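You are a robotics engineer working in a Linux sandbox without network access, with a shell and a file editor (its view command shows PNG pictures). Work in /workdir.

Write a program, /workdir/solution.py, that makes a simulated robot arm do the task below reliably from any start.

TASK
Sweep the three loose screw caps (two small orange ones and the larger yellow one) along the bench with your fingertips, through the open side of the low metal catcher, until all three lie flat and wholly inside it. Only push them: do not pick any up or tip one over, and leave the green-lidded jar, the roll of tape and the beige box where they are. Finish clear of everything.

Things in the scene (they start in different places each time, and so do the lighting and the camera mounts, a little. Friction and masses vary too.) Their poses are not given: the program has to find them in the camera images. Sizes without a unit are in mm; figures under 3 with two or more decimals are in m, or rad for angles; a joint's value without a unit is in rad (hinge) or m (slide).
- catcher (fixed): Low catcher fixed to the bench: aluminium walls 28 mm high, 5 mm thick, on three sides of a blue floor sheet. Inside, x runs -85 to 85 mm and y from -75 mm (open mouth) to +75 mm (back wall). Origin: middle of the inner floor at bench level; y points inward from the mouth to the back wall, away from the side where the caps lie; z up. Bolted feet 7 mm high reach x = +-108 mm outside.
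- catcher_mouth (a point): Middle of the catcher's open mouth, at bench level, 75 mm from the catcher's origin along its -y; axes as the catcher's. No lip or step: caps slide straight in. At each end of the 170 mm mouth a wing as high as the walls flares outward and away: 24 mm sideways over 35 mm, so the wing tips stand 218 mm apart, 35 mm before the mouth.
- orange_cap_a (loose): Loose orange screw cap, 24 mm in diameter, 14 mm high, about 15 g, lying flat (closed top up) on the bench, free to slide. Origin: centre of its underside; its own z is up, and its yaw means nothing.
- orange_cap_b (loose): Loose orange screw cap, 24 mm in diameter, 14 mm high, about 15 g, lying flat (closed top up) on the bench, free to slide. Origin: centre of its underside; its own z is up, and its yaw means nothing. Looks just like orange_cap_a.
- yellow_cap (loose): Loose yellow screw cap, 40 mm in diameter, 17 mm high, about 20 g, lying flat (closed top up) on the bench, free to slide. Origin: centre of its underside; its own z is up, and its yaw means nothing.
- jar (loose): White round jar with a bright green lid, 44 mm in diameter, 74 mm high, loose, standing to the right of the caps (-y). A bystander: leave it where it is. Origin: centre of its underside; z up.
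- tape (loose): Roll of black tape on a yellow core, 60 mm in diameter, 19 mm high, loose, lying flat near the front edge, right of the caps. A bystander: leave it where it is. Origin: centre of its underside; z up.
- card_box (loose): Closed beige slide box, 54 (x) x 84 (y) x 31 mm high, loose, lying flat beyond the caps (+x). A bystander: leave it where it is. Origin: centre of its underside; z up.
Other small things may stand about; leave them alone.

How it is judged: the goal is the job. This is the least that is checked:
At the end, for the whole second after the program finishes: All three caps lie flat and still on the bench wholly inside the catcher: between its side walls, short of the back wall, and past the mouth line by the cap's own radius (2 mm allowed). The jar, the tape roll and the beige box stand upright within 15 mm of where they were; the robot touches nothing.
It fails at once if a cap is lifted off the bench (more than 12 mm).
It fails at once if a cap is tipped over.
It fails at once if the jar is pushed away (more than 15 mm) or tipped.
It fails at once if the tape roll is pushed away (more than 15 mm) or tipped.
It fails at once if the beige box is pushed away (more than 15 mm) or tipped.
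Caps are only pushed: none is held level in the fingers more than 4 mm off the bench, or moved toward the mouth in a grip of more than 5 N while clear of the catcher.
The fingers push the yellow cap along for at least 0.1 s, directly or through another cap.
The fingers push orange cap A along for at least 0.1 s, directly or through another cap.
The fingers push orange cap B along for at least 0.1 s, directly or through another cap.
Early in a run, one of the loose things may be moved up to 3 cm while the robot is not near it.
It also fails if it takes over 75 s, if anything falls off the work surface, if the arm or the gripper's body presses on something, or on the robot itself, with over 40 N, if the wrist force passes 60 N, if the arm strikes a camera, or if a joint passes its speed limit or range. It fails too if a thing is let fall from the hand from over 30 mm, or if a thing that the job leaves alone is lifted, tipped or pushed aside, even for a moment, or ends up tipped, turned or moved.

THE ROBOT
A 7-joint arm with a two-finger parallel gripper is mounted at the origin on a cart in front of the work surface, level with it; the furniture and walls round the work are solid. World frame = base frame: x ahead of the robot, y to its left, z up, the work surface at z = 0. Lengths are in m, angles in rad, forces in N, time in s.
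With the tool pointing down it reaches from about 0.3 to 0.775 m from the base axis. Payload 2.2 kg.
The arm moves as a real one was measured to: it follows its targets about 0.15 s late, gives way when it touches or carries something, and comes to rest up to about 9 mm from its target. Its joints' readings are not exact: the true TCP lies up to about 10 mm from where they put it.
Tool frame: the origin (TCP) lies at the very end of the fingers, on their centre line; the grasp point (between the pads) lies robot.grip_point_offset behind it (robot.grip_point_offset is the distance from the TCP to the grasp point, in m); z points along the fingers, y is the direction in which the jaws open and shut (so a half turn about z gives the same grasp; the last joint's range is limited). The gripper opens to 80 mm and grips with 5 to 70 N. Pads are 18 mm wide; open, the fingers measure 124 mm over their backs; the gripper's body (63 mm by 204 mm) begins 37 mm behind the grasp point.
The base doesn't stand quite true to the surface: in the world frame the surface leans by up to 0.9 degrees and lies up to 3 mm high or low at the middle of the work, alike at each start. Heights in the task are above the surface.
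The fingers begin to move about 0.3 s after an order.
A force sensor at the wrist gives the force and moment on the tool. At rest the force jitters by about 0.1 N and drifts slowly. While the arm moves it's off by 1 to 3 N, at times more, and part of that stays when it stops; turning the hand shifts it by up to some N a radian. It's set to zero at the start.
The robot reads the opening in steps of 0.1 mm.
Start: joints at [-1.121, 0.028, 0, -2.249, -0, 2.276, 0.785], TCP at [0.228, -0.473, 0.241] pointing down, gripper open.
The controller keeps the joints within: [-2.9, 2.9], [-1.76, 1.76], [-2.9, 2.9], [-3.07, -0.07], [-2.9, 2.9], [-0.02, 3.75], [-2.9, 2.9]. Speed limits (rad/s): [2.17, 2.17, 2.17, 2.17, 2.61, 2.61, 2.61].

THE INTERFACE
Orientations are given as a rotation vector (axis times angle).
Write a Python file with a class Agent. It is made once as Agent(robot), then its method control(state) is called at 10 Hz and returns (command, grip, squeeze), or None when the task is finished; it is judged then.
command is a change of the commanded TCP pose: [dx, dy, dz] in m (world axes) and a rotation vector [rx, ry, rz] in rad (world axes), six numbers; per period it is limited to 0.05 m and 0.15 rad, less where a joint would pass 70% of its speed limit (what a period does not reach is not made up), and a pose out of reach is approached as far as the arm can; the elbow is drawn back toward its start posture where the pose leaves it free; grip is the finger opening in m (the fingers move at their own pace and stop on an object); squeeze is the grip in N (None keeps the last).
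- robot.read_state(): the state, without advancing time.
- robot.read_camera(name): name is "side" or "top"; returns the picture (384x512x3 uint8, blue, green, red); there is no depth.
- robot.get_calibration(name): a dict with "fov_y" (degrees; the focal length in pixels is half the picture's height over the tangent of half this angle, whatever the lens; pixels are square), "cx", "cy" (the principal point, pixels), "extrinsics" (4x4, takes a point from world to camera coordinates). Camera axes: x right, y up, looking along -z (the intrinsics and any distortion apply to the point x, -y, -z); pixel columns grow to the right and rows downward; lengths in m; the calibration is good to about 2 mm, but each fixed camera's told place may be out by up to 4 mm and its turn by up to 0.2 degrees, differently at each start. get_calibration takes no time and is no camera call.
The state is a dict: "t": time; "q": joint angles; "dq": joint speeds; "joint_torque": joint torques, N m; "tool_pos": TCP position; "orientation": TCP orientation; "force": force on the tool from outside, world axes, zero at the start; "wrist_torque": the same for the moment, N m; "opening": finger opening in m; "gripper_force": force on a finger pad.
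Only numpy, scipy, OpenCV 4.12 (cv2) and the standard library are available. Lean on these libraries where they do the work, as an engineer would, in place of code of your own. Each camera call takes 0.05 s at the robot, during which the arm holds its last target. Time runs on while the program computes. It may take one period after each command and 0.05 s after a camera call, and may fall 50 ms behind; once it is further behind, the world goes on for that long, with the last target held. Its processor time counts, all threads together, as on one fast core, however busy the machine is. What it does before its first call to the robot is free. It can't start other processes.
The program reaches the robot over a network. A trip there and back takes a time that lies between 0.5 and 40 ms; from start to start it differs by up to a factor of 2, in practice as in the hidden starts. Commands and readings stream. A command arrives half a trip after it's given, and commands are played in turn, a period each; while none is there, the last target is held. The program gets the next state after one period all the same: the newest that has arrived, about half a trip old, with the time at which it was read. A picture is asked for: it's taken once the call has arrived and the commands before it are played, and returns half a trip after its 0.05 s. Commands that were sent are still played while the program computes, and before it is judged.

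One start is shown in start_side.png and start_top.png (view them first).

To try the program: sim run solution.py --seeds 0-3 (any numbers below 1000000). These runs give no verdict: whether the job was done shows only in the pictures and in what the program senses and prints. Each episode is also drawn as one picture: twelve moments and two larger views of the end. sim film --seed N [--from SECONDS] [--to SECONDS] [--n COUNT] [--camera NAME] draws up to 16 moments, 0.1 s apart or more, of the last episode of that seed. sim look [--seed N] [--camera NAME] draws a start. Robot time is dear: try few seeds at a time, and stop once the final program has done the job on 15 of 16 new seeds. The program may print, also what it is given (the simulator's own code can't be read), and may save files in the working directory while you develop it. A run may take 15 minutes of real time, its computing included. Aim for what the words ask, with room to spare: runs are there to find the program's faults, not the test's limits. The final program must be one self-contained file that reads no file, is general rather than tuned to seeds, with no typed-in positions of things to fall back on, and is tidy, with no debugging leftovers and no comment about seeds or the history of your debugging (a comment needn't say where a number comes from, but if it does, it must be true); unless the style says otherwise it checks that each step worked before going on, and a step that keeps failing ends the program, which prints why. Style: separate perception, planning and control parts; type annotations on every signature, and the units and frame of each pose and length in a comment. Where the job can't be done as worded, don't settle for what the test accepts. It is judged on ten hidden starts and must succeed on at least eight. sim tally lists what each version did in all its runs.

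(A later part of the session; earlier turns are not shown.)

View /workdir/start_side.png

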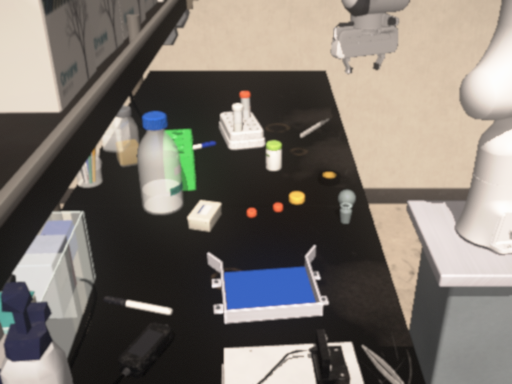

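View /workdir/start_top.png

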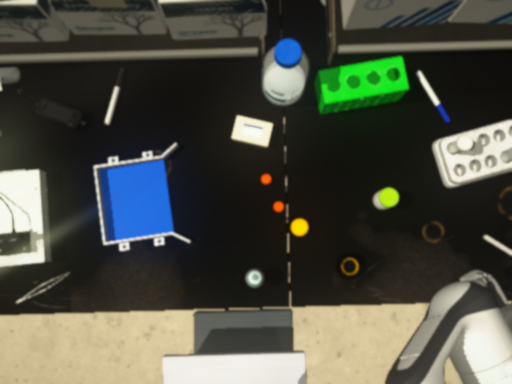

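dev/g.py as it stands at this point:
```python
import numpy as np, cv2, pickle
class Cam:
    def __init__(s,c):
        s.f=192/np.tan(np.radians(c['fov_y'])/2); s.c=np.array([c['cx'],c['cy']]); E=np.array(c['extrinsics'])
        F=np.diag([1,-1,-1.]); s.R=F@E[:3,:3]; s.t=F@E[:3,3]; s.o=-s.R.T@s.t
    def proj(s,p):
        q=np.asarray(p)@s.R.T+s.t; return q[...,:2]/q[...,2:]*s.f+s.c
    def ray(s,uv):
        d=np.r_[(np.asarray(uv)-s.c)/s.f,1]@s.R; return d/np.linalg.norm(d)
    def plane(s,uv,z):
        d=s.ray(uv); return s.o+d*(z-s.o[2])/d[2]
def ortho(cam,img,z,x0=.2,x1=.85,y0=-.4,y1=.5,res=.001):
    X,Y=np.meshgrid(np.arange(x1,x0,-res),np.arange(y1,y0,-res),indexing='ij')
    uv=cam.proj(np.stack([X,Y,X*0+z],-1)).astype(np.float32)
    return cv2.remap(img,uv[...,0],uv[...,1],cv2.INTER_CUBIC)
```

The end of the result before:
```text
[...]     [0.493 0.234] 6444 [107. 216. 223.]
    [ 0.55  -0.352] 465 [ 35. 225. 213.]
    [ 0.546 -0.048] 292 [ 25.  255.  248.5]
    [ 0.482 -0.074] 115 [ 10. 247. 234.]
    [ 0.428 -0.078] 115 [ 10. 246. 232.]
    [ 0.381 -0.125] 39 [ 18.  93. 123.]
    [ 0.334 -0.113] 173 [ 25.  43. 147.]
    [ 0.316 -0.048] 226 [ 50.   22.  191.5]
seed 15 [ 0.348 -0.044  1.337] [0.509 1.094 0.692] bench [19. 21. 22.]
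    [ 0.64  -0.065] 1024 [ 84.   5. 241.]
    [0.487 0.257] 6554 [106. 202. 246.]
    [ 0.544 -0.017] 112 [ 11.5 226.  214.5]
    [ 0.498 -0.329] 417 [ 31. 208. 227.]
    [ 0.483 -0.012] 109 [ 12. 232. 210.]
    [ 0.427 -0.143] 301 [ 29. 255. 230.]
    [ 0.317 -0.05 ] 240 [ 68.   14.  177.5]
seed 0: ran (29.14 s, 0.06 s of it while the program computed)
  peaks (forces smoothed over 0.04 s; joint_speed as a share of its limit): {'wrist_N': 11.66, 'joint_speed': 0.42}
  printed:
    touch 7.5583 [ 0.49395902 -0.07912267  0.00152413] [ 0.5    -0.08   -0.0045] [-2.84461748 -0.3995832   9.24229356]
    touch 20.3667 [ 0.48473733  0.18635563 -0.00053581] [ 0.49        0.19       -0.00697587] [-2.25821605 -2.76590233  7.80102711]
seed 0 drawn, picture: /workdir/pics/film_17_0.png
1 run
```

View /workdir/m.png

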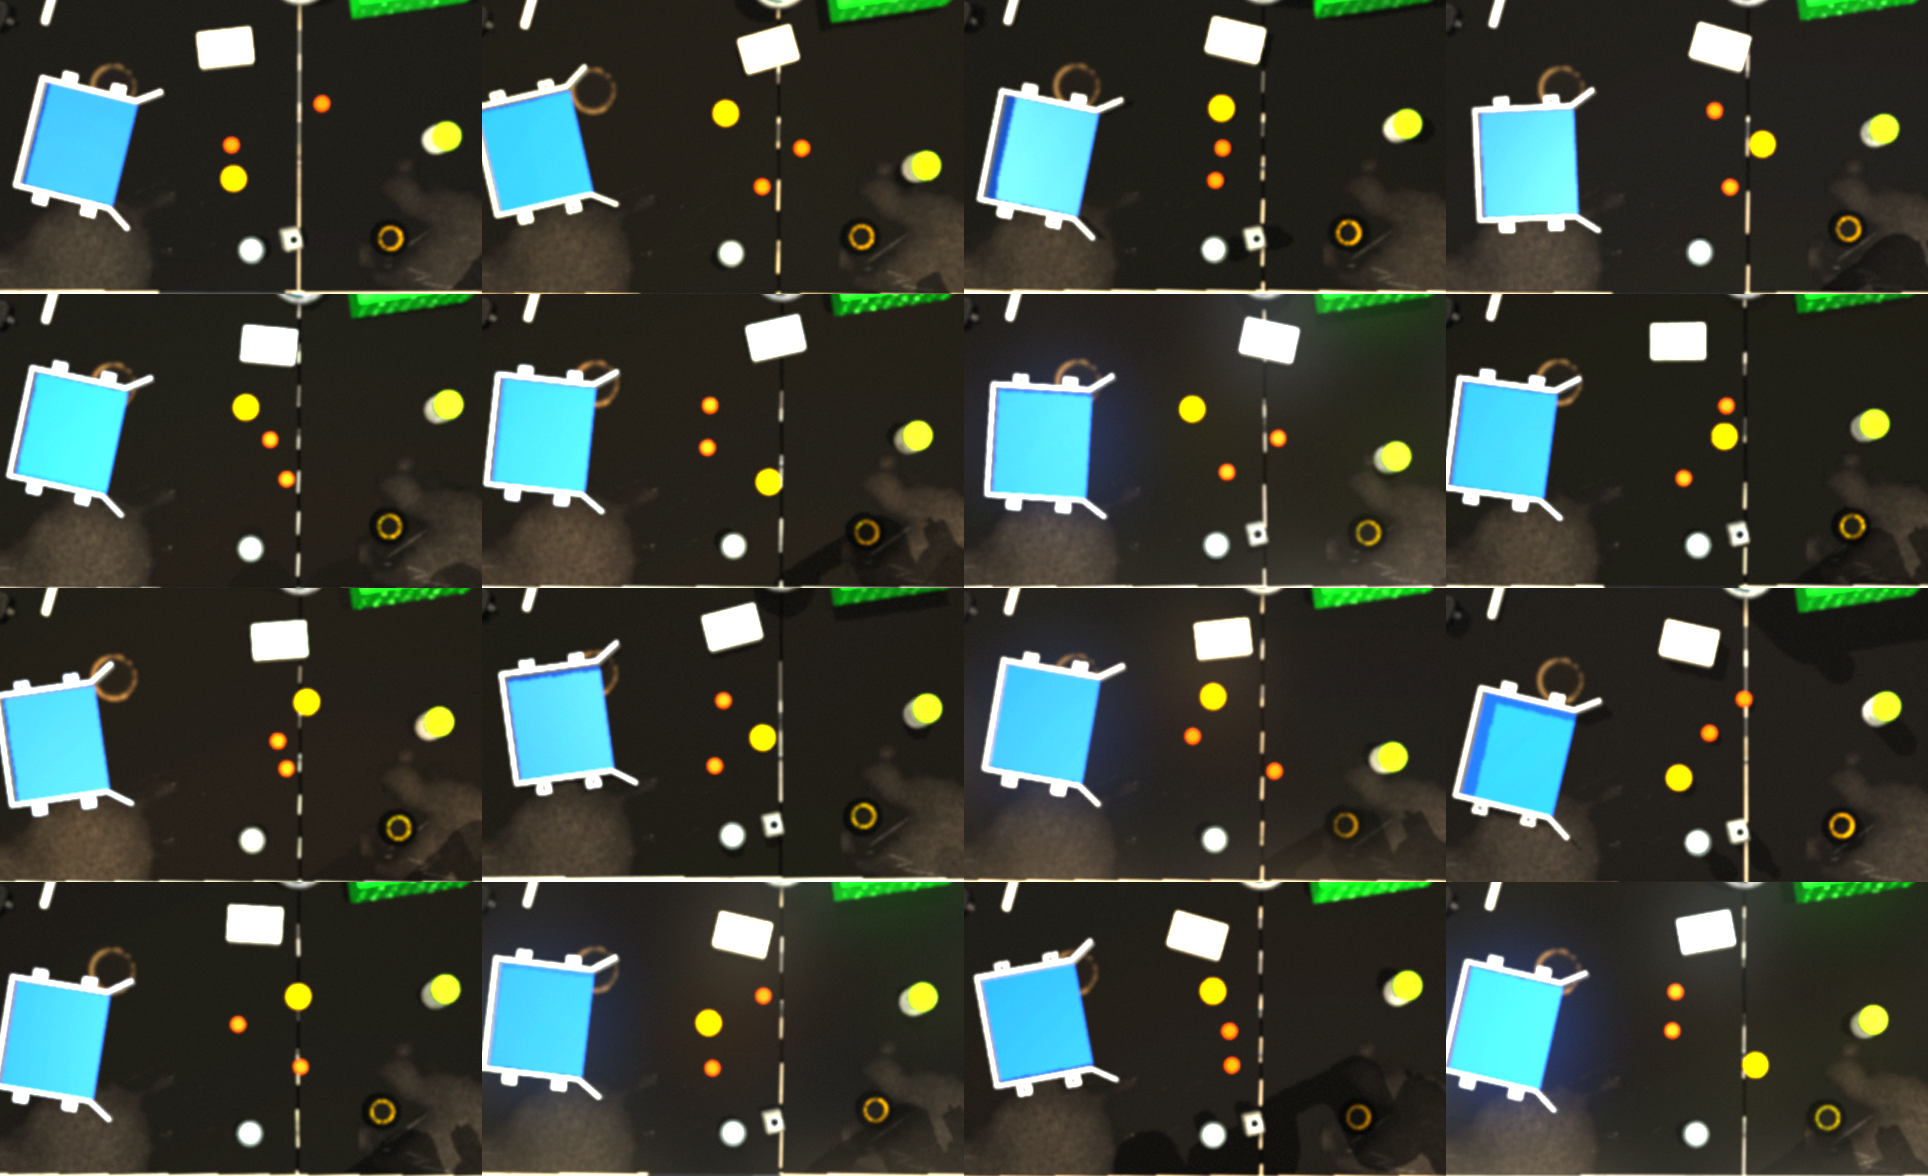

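```bash
cd /workdir/dev; cat > v1.py <<'E'
from g import *
from scipy.spatial.transform import Rotation as R
np.set_printoptions(precision=1,suppress=True,linewidth=200)
log,pics,cal=pickle.load(open('../data/p1.pkl','rb'))
for l in log[36:215:2]: print('%.2f'%l['t'],l['cmd']*1e3,(l['tool_pos']-l['cmd'])*1e3,l['force'],np.degrees((R.from_rotvec(l['orientation'])*R.from_rotvec(l['cr']).inv()).as_rotvec()),l['opening'])
print(log[-1]['q'])
for n in cal:
  c=Cam(cal[n]); o=[]
  for tag,st,im in pics[1:]:
    uv=c.proj(st['tool_pos']); k=4 if n=='side' else 3; w=480//k
    u0,v0=int(uv[0]-w/2),int(uv[1]-w*(.65 if n=='side' else .5))
    a=cv2.resize(cv2.getRectSubPix(im[n],(w,w),(u0+w/2-.5,v0+w/2-.5)),None,fx=k,fy=k,interpolation=cv2.INTER_CUBIC)
    cv2.drawMarker(a,tuple(((uv-[u0,v0]+.5)*k).astype(int)),(0,0,255),0,8); cv2.putText(a,tag,(5,20),0,.6,(0,255,255)); o.append(a)
  o=o[:2]+o[3:]
  cv2.imwrite(f'../m_{n}.png',np.vstack([np.hstack(o[i:i+4]) for i in (0,4,8)]))
E
python3 v1.py
```

View /workdir/m_side.png

View /workdir/m_top.png

```text
3.73 [500.  -80.   58.1] [-7.7  1.4 26.4] [ 1.4 -0.9 -0.1] [1.1 1.6 0.2] 0.018056
3.92 [500.  -80.   37.3] [-9.1  1.8 17.8] [ 1.6 -0.6 -0.6] [1.1 1.5 0.2] 0.018056
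4.12 [500. -80.  30.] [-7.8  1.8  6.6] [ 2.1 -1.4 -0.5] [1.  1.4 0.2] 0.018056
4.33 [500. -80.  30.] [-5.9  1.3  0.6] [ 1.9 -0.8 -0.5] [0.9 1.3 0.3] 0.018056
4.53 [500. -80.  30.] [-4.9  0.9  1. ] [ 2.  -0.6  0. ] [0.6 1.2 0.4] 0.018056
4.72 [500. -80.  30.] [-5.   0.5  0.7] [ 2.  -0.7 -0. ] [0.4 1.3 0.4] 0.018056
4.92 [500. -80.  30.] [-5.   0.2  0.6] [ 1.9 -0.8 -0.1] [0.2 1.3 0.5] 0.018056
5.12 [500. -80.  30.] [-5.  -0.1  0.4] [ 1.6 -0.8 -0.2] [0.1 1.3 0.5] 0.018056
5.46 [500. -80.  27.] [-4.9  0.   3.3] [ 1.8 -1.  -0. ] [0.  1.3 0.3] 0.018056
5.66 [500. -80.  24.] [-5.2 -0.1  5.3] [ 2.2 -0.7  0. ] [-0.   1.4  0.2] 0.018056
5.86 [500. -80.  21.] [-5.8  0.3  5.1] [ 2.1 -0.8 -0. ] [-0.   1.4 -0. ] 0.018056
6.06 [500. -80.  18.] [-6.2  0.5  5. ] [ 2.2 -0.7 -0. ] [-0.   1.3 -0.2] 0.018056
6.26 [500. -80.  15.] [-6.2  0.6  5.3] [ 1.9 -1.   0.1] [-0.   1.3 -0.3] 0.018056
6.46 [500. -80.  12.] [-6.2  0.7  5.3] [ 2.  -0.9 -0.1] [ 0.   1.3 -0.4] 0.018056
6.66 [500. -80.   9.] [-6.2  0.7  5.3] [ 2.3 -0.7  0.1] [ 0.   1.3 -0.4] 0.018056
6.86 [500. -80.   6.] [-6.2  0.7  5.3] [ 1.9 -0.8  0.2] [ 0.1  1.4 -0.4] 0.018056
7.06 [500. -80.   3.] [-6.2  0.8  5.3] [ 2.  -0.9  0.1] [ 0.1  1.4 -0.4] 0.018056
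7.26 [500. -80.  -0.] [-6.1  0.8  5.3] [ 2.  -0.7 -0.1] [ 0.1  1.4 -0.5] 0.018056
7.46 [500. -80.  -3.] [-6.1  0.9  5.4] [ 2.  -0.7  0. ] [ 0.1  1.4 -0.5] 0.018056
7.79 [500.  -80.   -1.7] [-6.1  0.9  3.2] [-2.9 -0.  10. ] [ 0.1  1.3 -0.4] 0.017934
7.99 [500.  -80.    6.5] [-5.9  0.9 -4.8] [-1.1 -0.5  3.4] [ 0.1  1.3 -0.4] 0.017934
8.19 [500.  -80.    6.5] [-2.5  0.4 -3.2] [ 2.2 -0.7  0.2] [ 0.1  1.  -0.4] 0.018056
8.39 [500.  -80.    6.5] [-2.2  0.5 -3.1] [ 1.9 -1.   0.1] [ 0.1  1.  -0.4] 0.018056
8.59 [500.  -80.    6.5] [-2.2  0.5 -3.1] [ 1.9 -0.8 -0. ] [ 0.1  1.  -0.4] 0.018056
8.79 [500.  -80.    6.5] [-2.3  0.4 -3.1] [ 2.  -0.9 -0. ] [ 0.1  1.  -0.4] 0.018056
8.99 [500.  -80.    6.5] [-2.3  0.4 -3.1] [ 1.9 -0.8  0.1] [ 0.1  1.  -0.4] 0.018056
9.33 [492.5 -80.    6.5] [ 5.2  0.3 -3.2] [ 2.1 -0.8  0. ] [ 0.1  1.  -0.4] 0.018056
9.53 [490.  -80.    6.5] [ 4.  -0.  -4.8] [ 3.3 -1.   0.7] [ 0.2  1.2 -0.4] 0.018056
9.73 [490.  -80.    6.5] [ 2.3 -0.1 -4.8] [ 2.7 -0.9  0.7] [ 0.2  1.2 -0.4] 0.018056
9.93 [490.  -80.    6.5] [ 2.2 -0.1 -4.8] [ 2.7 -0.9  0.8] [ 0.2  1.3 -0.4] 0.018056
10.13 [490.  -80.    6.5] [ 2.2 -0.1 -4.8] [ 2.8 -1.1  0.9] [ 0.2  1.3 -0.4] 0.018056
10.33 [490.  -80.    6.5] [ 2.2 -0.1 -4.8] [ 2.8 -0.9  0.8] [ 0.2  1.3 -0.4] 0.018056
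10.53 [490.  -74.    6.5] [ 2.2 -6.1 -4.8] [ 2.8 -1.2  0.9] [ 0.2  1.3 -0.4] 0.018056
10.73 [490.  -62.    6.5] [  1.9 -12.6  -4.9] [ 2.2 -2.8  1.3] [0.3 1.3 0. ] 0.018056
10.93 [490.  -50.    6.5] [  1.7 -10.5  -5. ] [ 2.2 -2.2  0.8] [0.4 1.3 0.9] 0.018056
11.13 [490.  -38.    6.5] [  1.6 -10.   -5. ] [ 1.8 -2.1  1.1] [0.4 1.4 1.1] 0.018056
11.47 [490.  -26.    6.5] [ 1.4 -5.4 -5.1] [ 1.9 -1.2  0.3] [0.3 1.4 1.1] 0.018056
11.67 [490.  -14.    6.5] [  1.3 -12.4  -5.2] [ 1.9 -2.6  1.1] [0.3 1.4 1. ] 0.018056
11.87 [490.   -2.    6.5] [  1.4 -10.3  -5.3] [ 1.4 -1.7  0.7] [0.2 1.4 1.1] 0.018056
12.07 [490.   10.    6.5] [ 1.2 -9.7 -5.4] [ 2.2 -1.6  0.4] [0.2 1.4 1.1] 0.018056
12.40 [490.   22.    6.5] [ 0.7 -4.5 -5.5] [ 1.6 -0.5 -0. ] [0.2 1.5 1.2] 0.018056
12.60 [490.   34.    6.5] [  0.5 -11.6  -5.5] [ 2.3 -1.1  0.1] [0.1 1.5 1.1] 0.018056
12.80 [490.   46.    6.5] [-0.3 -9.6 -5.5] [ 1.8 -0.5 -0.1] [0.1 1.5 1.2] 0.018056
13.00 [490.   58.    6.5] [-1.3 -9.3 -5.4] [ 2.1 -1.3 -0.1] [0.1 1.4 1.2] 0.018056
13.33 [490.   70.    6.5] [-2.6 -4.9 -5.2] [ 1.8 -0.5 -0.2] [0.1 1.4 1.2] 0.018056
13.53 [490.   82.    6.5] [ -2.3 -11.9  -4.7] [ 1.9 -0.8 -0.5] [0.  1.3 1.1] 0.018056
13.73 [490.   94.    6.5] [ -2.5 -10.1  -3.8] [ 1.8 -0.6  0. ] [0.  1.1 1.2] 0.018056
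13.93 [490.  106.    6.5] [-2.7 -9.8 -2.8] [ 1.6 -1.1 -0. ] [0.1 0.9 1.2] 0.018056
14.27 [490.  118.    6.5] [-2.9 -5.4 -1.2] [ 1.7 -0.7 -0. ] [0.1 0.6 1.1] 0.018056
14.47 [490.  130.    6.5] [ -2.5 -12.3  -0.5] [ 2.2 -1.4  0.1] [0.1 0.4 1.1] 0.018056
14.67 [490.  142.    6.5] [ -2.8 -10.5   1.1] [ 1.9 -0.9  0. ] [0.2 0.1 1.2] 0.018056
14.87 [490.  154.    6.5] [ -3.1 -10.3   2.4] [ 1.7 -1.1 -0.5] [ 0.3 -0.2  1.2] 0.018056
15.20 [490.  166.    6.5] [-2.7 -5.7  2.1] [ 1.8 -0.7  0.1] [ 0.4 -0.5  1.1] 0.018056
15.40 [490.  178.    6.5] [ -2.  -12.5   2.1] [ 2.1 -1.5  0.2] [ 0.4 -0.6  1. ] 0.018056
15.60 [490.  190.    6.5] [ -2.5 -10.8   2.4] [ 2.3 -1.2  0.1] [ 0.4 -0.6  1.1] 0.018056
15.80 [490.  202.    6.5] [ -2.6 -10.6   2.3] [ 2.  -0.7 -0.1] [ 0.4 -0.6  1.1] 0.018056
16.13 [490.  214.    6.5] [-2.6 -6.1  2.1] [ 1.9 -0.5 -0. ] [ 0.5 -0.5  1.1] 0.018056
16.33 [490.  220.    6.5] [-1.9 -6.8  2.2] [ 2.2 -1.2  0. ] [ 0.5 -0.5  1.1] 0.018056
16.53 [490.  220.    6.5] [-2.5 -0.1  1.9] [ 1.8 -0.4  0.2] [ 0.5 -0.5  1.1] 0.018056
16.73 [490.  220.    6.5] [-1.8 -2.   1.6] [ 2.  -0.6  0.1] [ 0.4 -0.5  0.9] 0.018056
16.93 [490.  220.    6.5] [-1.7 -2.   1.6] [ 2.1 -0.8  0. ] [ 0.4 -0.5  0.9] 0.018056
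17.13 [490.  220.    6.5] [-1.7 -2.   1.6] [ 2.  -0.7 -0. ] [ 0.4 -0.5  0.9] 0.018056
17.47 [490.  218.    7.5] [-1.7 -0.   0.6] [ 2.  -0.9  0. ] [ 0.4 -0.5  0.9] 0.018056
17.67 [490. 205.  14.] [-0.7 10.4 -5.9] [ 1.4 -0.2 -0. ] [ 0.2 -0.6  0.7] 0.018056
17.87 [490.  192.   20.5] [  4.   12.3 -12. ] [ 2.3 -0.2 -0.4] [-0.2 -0.7 -0.2] 0.018056
18.07 [490.  190.   21.5] [ 6.4  2.4 -8.3] [ 2.2 -0.8  0.2] [-0.3 -0.7 -0.5] 0.018056
18.27 [490.  190.   21.5] [ 5.1  0.4 -5.7] [ 1.9 -0.8 -0.2] [-0.3 -0.7 -0.5] 0.018056
18.47 [490.  190.   21.5] [ 4.6  0.2 -5.9] [ 2.2 -0.9 -0.3] [-0.3 -0.6 -0.5] 0.018056
18.67 [490.  190.   18.5] [ 4.4  0.1 -3. ] [ 2.1 -0.9 -0.2] [-0.3 -0.6 -0.5] 0.018056
18.87 [490.  190.   15.5] [ 3.1 -0.4 -0.8] [ 2.1 -0.6 -0.1] [-0.4 -0.5 -0.5] 0.018056
19.07 [490.  190.   12.5] [ 1.8 -0.9  1.5] [ 2.1 -0.9 -0.1] [-0.4 -0.3 -0.5] 0.018056
19.27 [490.  190.    9.5] [ 0.7 -1.4  3.6] [ 2.  -0.7 -0. ] [-0.5 -0.2 -0.5] 0.018056
19.47 [490.  190.    6.5] [-0.8 -1.9  4.2] [ 1.9 -0.9 -0. ] [-0.6  0.  -0.5] 0.018056
19.67 [490.  190.    3.5] [-2.4 -2.5  4.3] [ 2.  -0.5 -0.2] [-0.7  0.3 -0.5] 0.018056
19.87 [490.  190.    0.5] [-3.9 -3.1  4.8] [ 2.  -1.2 -0.2] [-0.8  0.6 -0.5] 0.018056
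20.07 [490.  190.   -2.5] [-4.9 -3.5  5.3] [ 2.3 -0.8 -0.3] [-0.9  0.8 -0.5] 0.018056
20.27 [490.  190.   -5.5] [-5.3 -3.7  5.5] [ 2.1 -1.  -0.1] [-1.   1.  -0.5] 0.018056
20.61 [490.1 188.5  -5.8] [-5.4 -2.1  5.3] [-2.  -2.7  8. ] [-1.   1.  -0.5] 0.017934
20.81 [491.  176.6   3.2] [-6.1  9.5 -3.8] [-3.8  0.7  8. ] [-1.   1.  -0.4] 0.017934
21.01 [492.5 155.   19.8] [ -2.8  20.7 -19.1] [ 1.1  0.  -1. ] [-1.   0.9 -0.4] 0.018056
21.21 [494.5 127.3  40.9] [  6.7  22.3 -27.1] [ 2.7 -1.3  0. ] [-0.7 -0.1 -0.7] 0.018056
21.41 [496.5  98.4  63. ] [  8.4  23.3 -26.4] [2.  0.4 0.2] [-0.6 -0.7 -0.7] 0.018056
21.61 [498.3  73.2  82.3] [  8.   19.  -21.8] [ 2.1 -0.4 -0.1] [-0.7 -0.7 -0.7] 0.018056
21.81 [499.6  56.1  95.4] [  7.2  11.8 -15.7] [ 2.4 -0.8  0. ] [-0.7 -0.6 -0.7] 0.018056
22.01 [500.  50. 100.] [ 6.4  3.4 -8.3] [ 2.2 -0.8  0.4] [-0.7 -0.6 -0.6] 0.018056
22.21 [500.   50.   98.5] [ 5.4 -0.2 -3.6] [ 2.2 -0.6 -0.1] [-0.7 -0.5 -2.5] 0.018056
22.41 [500.   50.   94.3] [ 3.6 -0.4 -0.5] [ 2.  -0.5 -0.1] [-0.7 -0.3 -6.4] 0.018056
22.61 [500.   50.   87.6] [ 1.1 -0.2  4.5] [ 0.7 -0.4  0.4] [ -0.6  -0.  -10.3] 0.018056
22.81 [500.   50.   79.3] [-2.1  0.2  9. ] [0.6 0.  0.1] [ -0.3   0.5 -13.5] 0.018056
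23.01 [500.  50.  70.] [-5.4 -0.1  9.9] [-1.2  0.8  0.1] [ -0.3   1.3 -15.4] 0.018056
[ 0.4  0.5 -0.2 -2.6 -0.   3.7  1. ]
```

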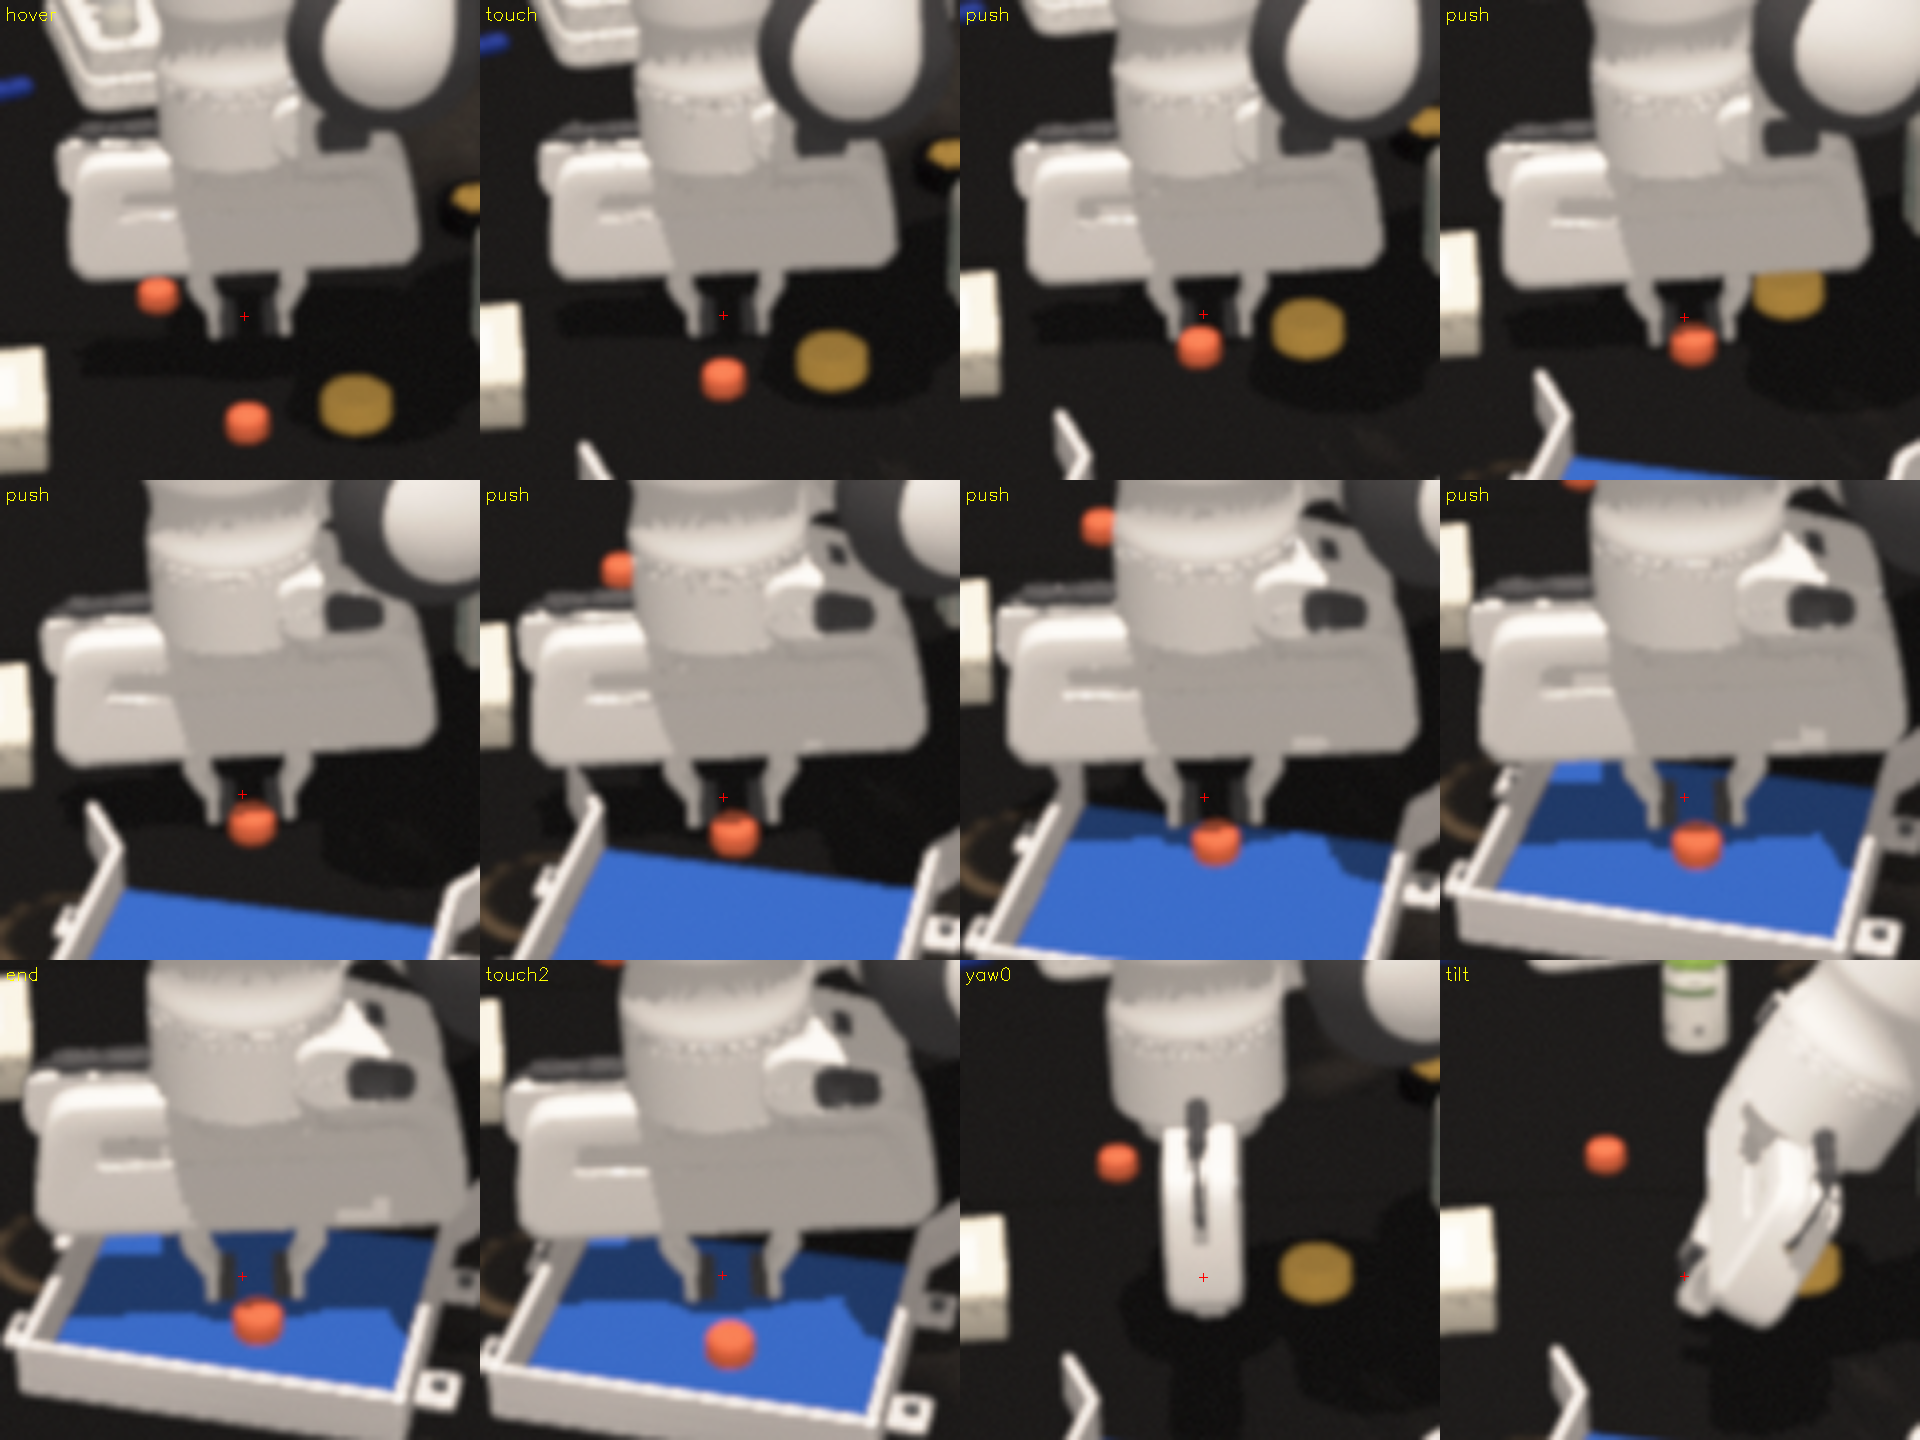

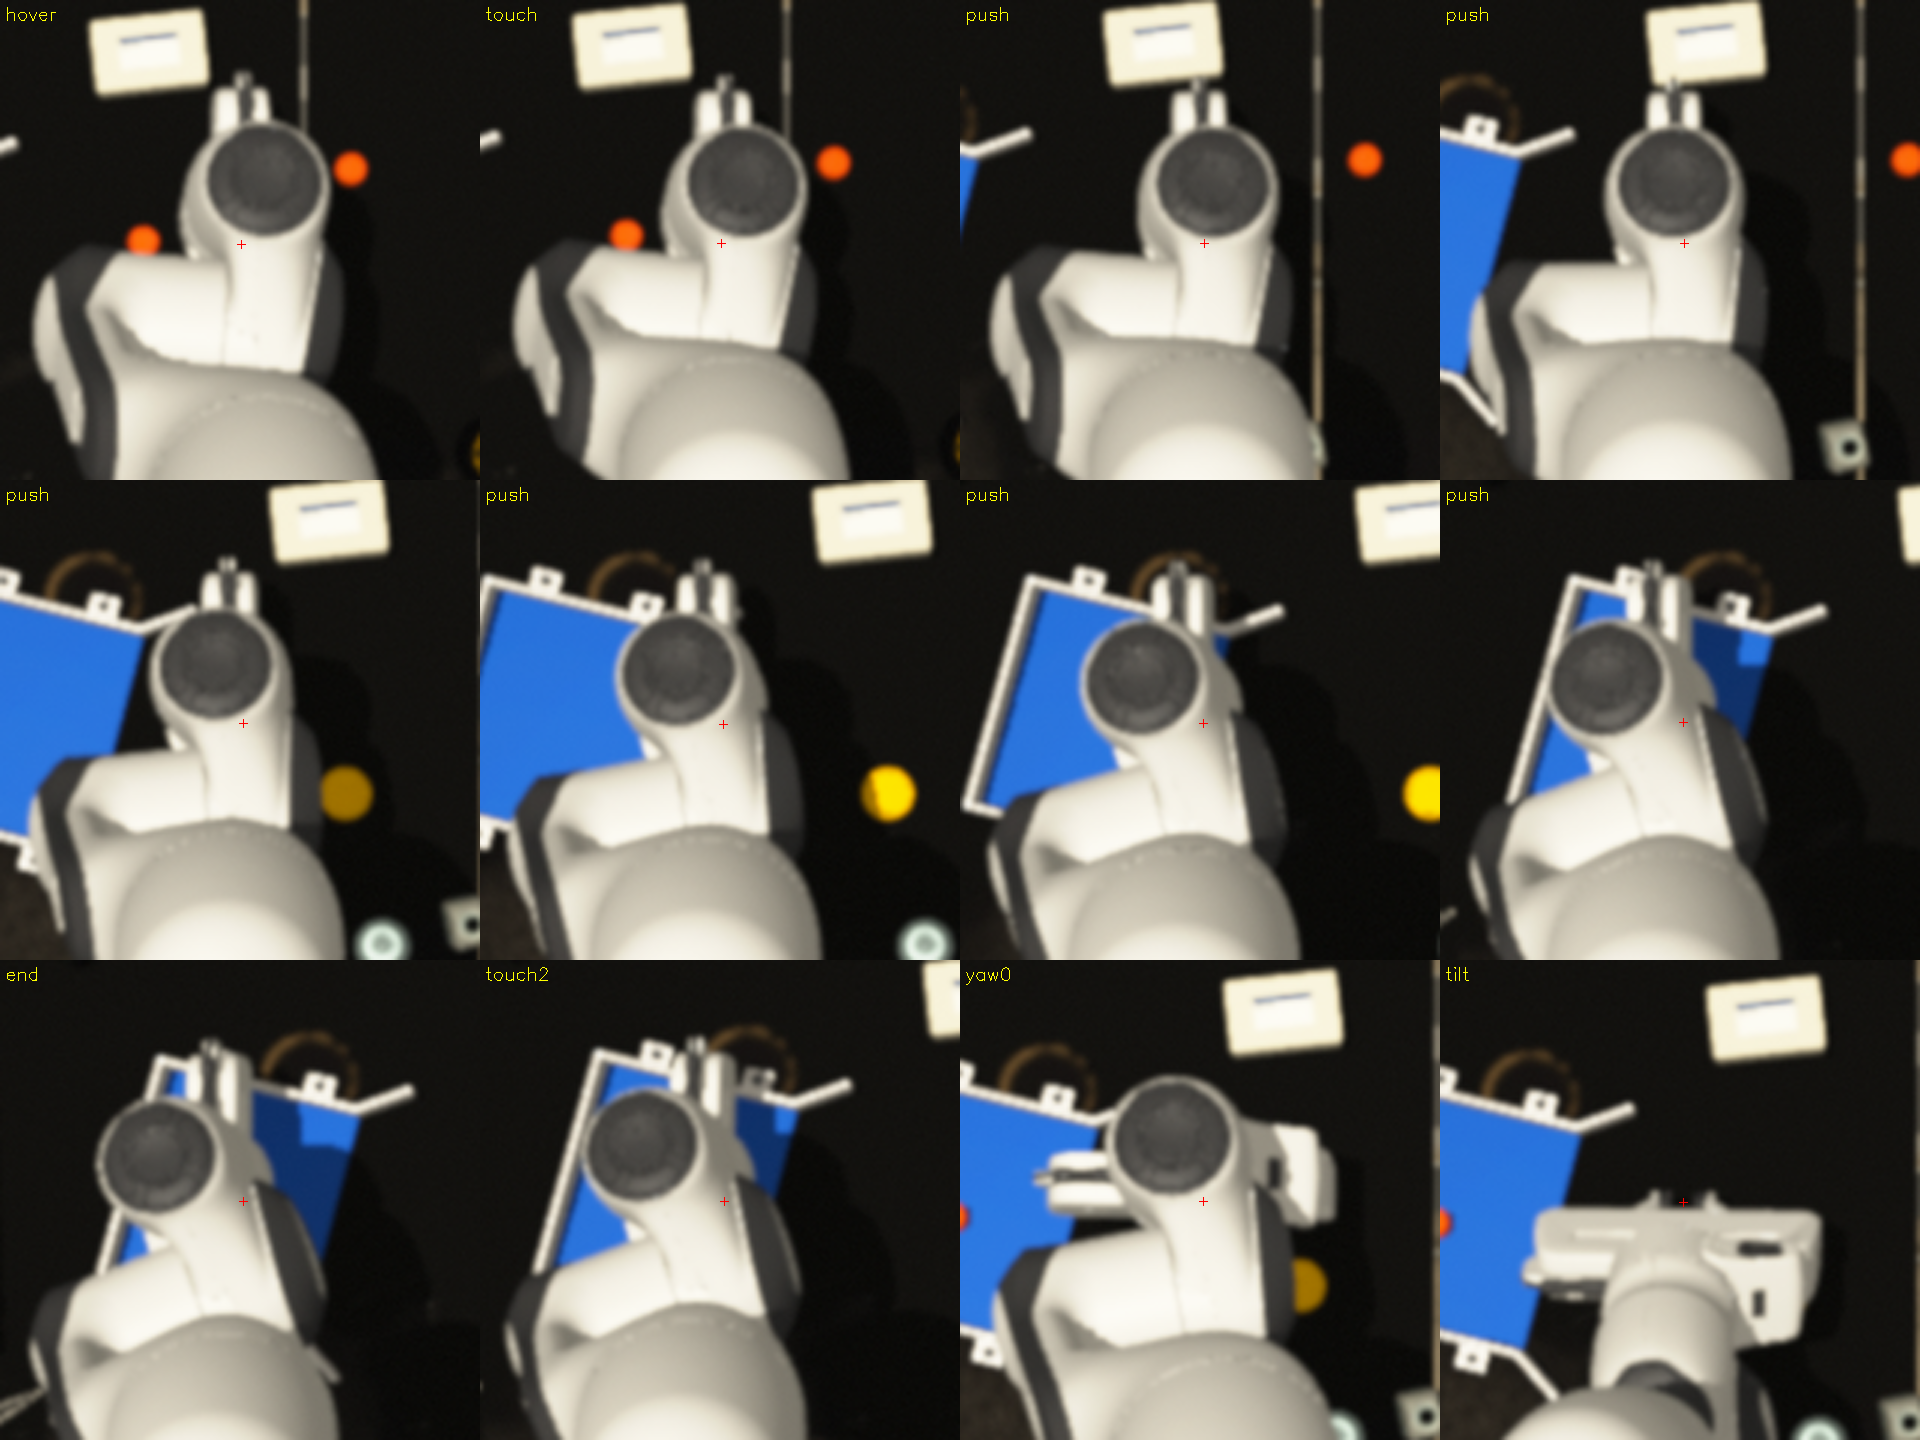

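```bash
cd /workdir/dev; cat > v2.py <<'E'
from g import *
log,pics,cal=pickle.load(open('../data/p1.pkl','rb'))
c=Cam(cal['side']); o=[]
for tag,st,im in pics:
    if tag not in('touch','touch2'): continue
    p=st['tool_pos']
    U,V=np.meshgrid(np.arange(50,-50,-.125),np.arange(50,-25,-.125))
    uv=c.proj(np.stack([p[0]+U/1e3,U*0+p[1]+.009,p[2]+V/1e3],-1)).astype(np.float32)
    a=cv2.remap(im['side'],uv[...,0],uv[...,1],cv2.INTER_CUBIC); a=cv2.convertScaleAbs(a,alpha=1.4)
    a[::80,::4]=(0,255,0); a[::4,::80]=(0,255,0); o.append(a)
cv2.imwrite('../m.png',np.hstack(o))
E
python3 v2.py
```

View /workdir/m.png

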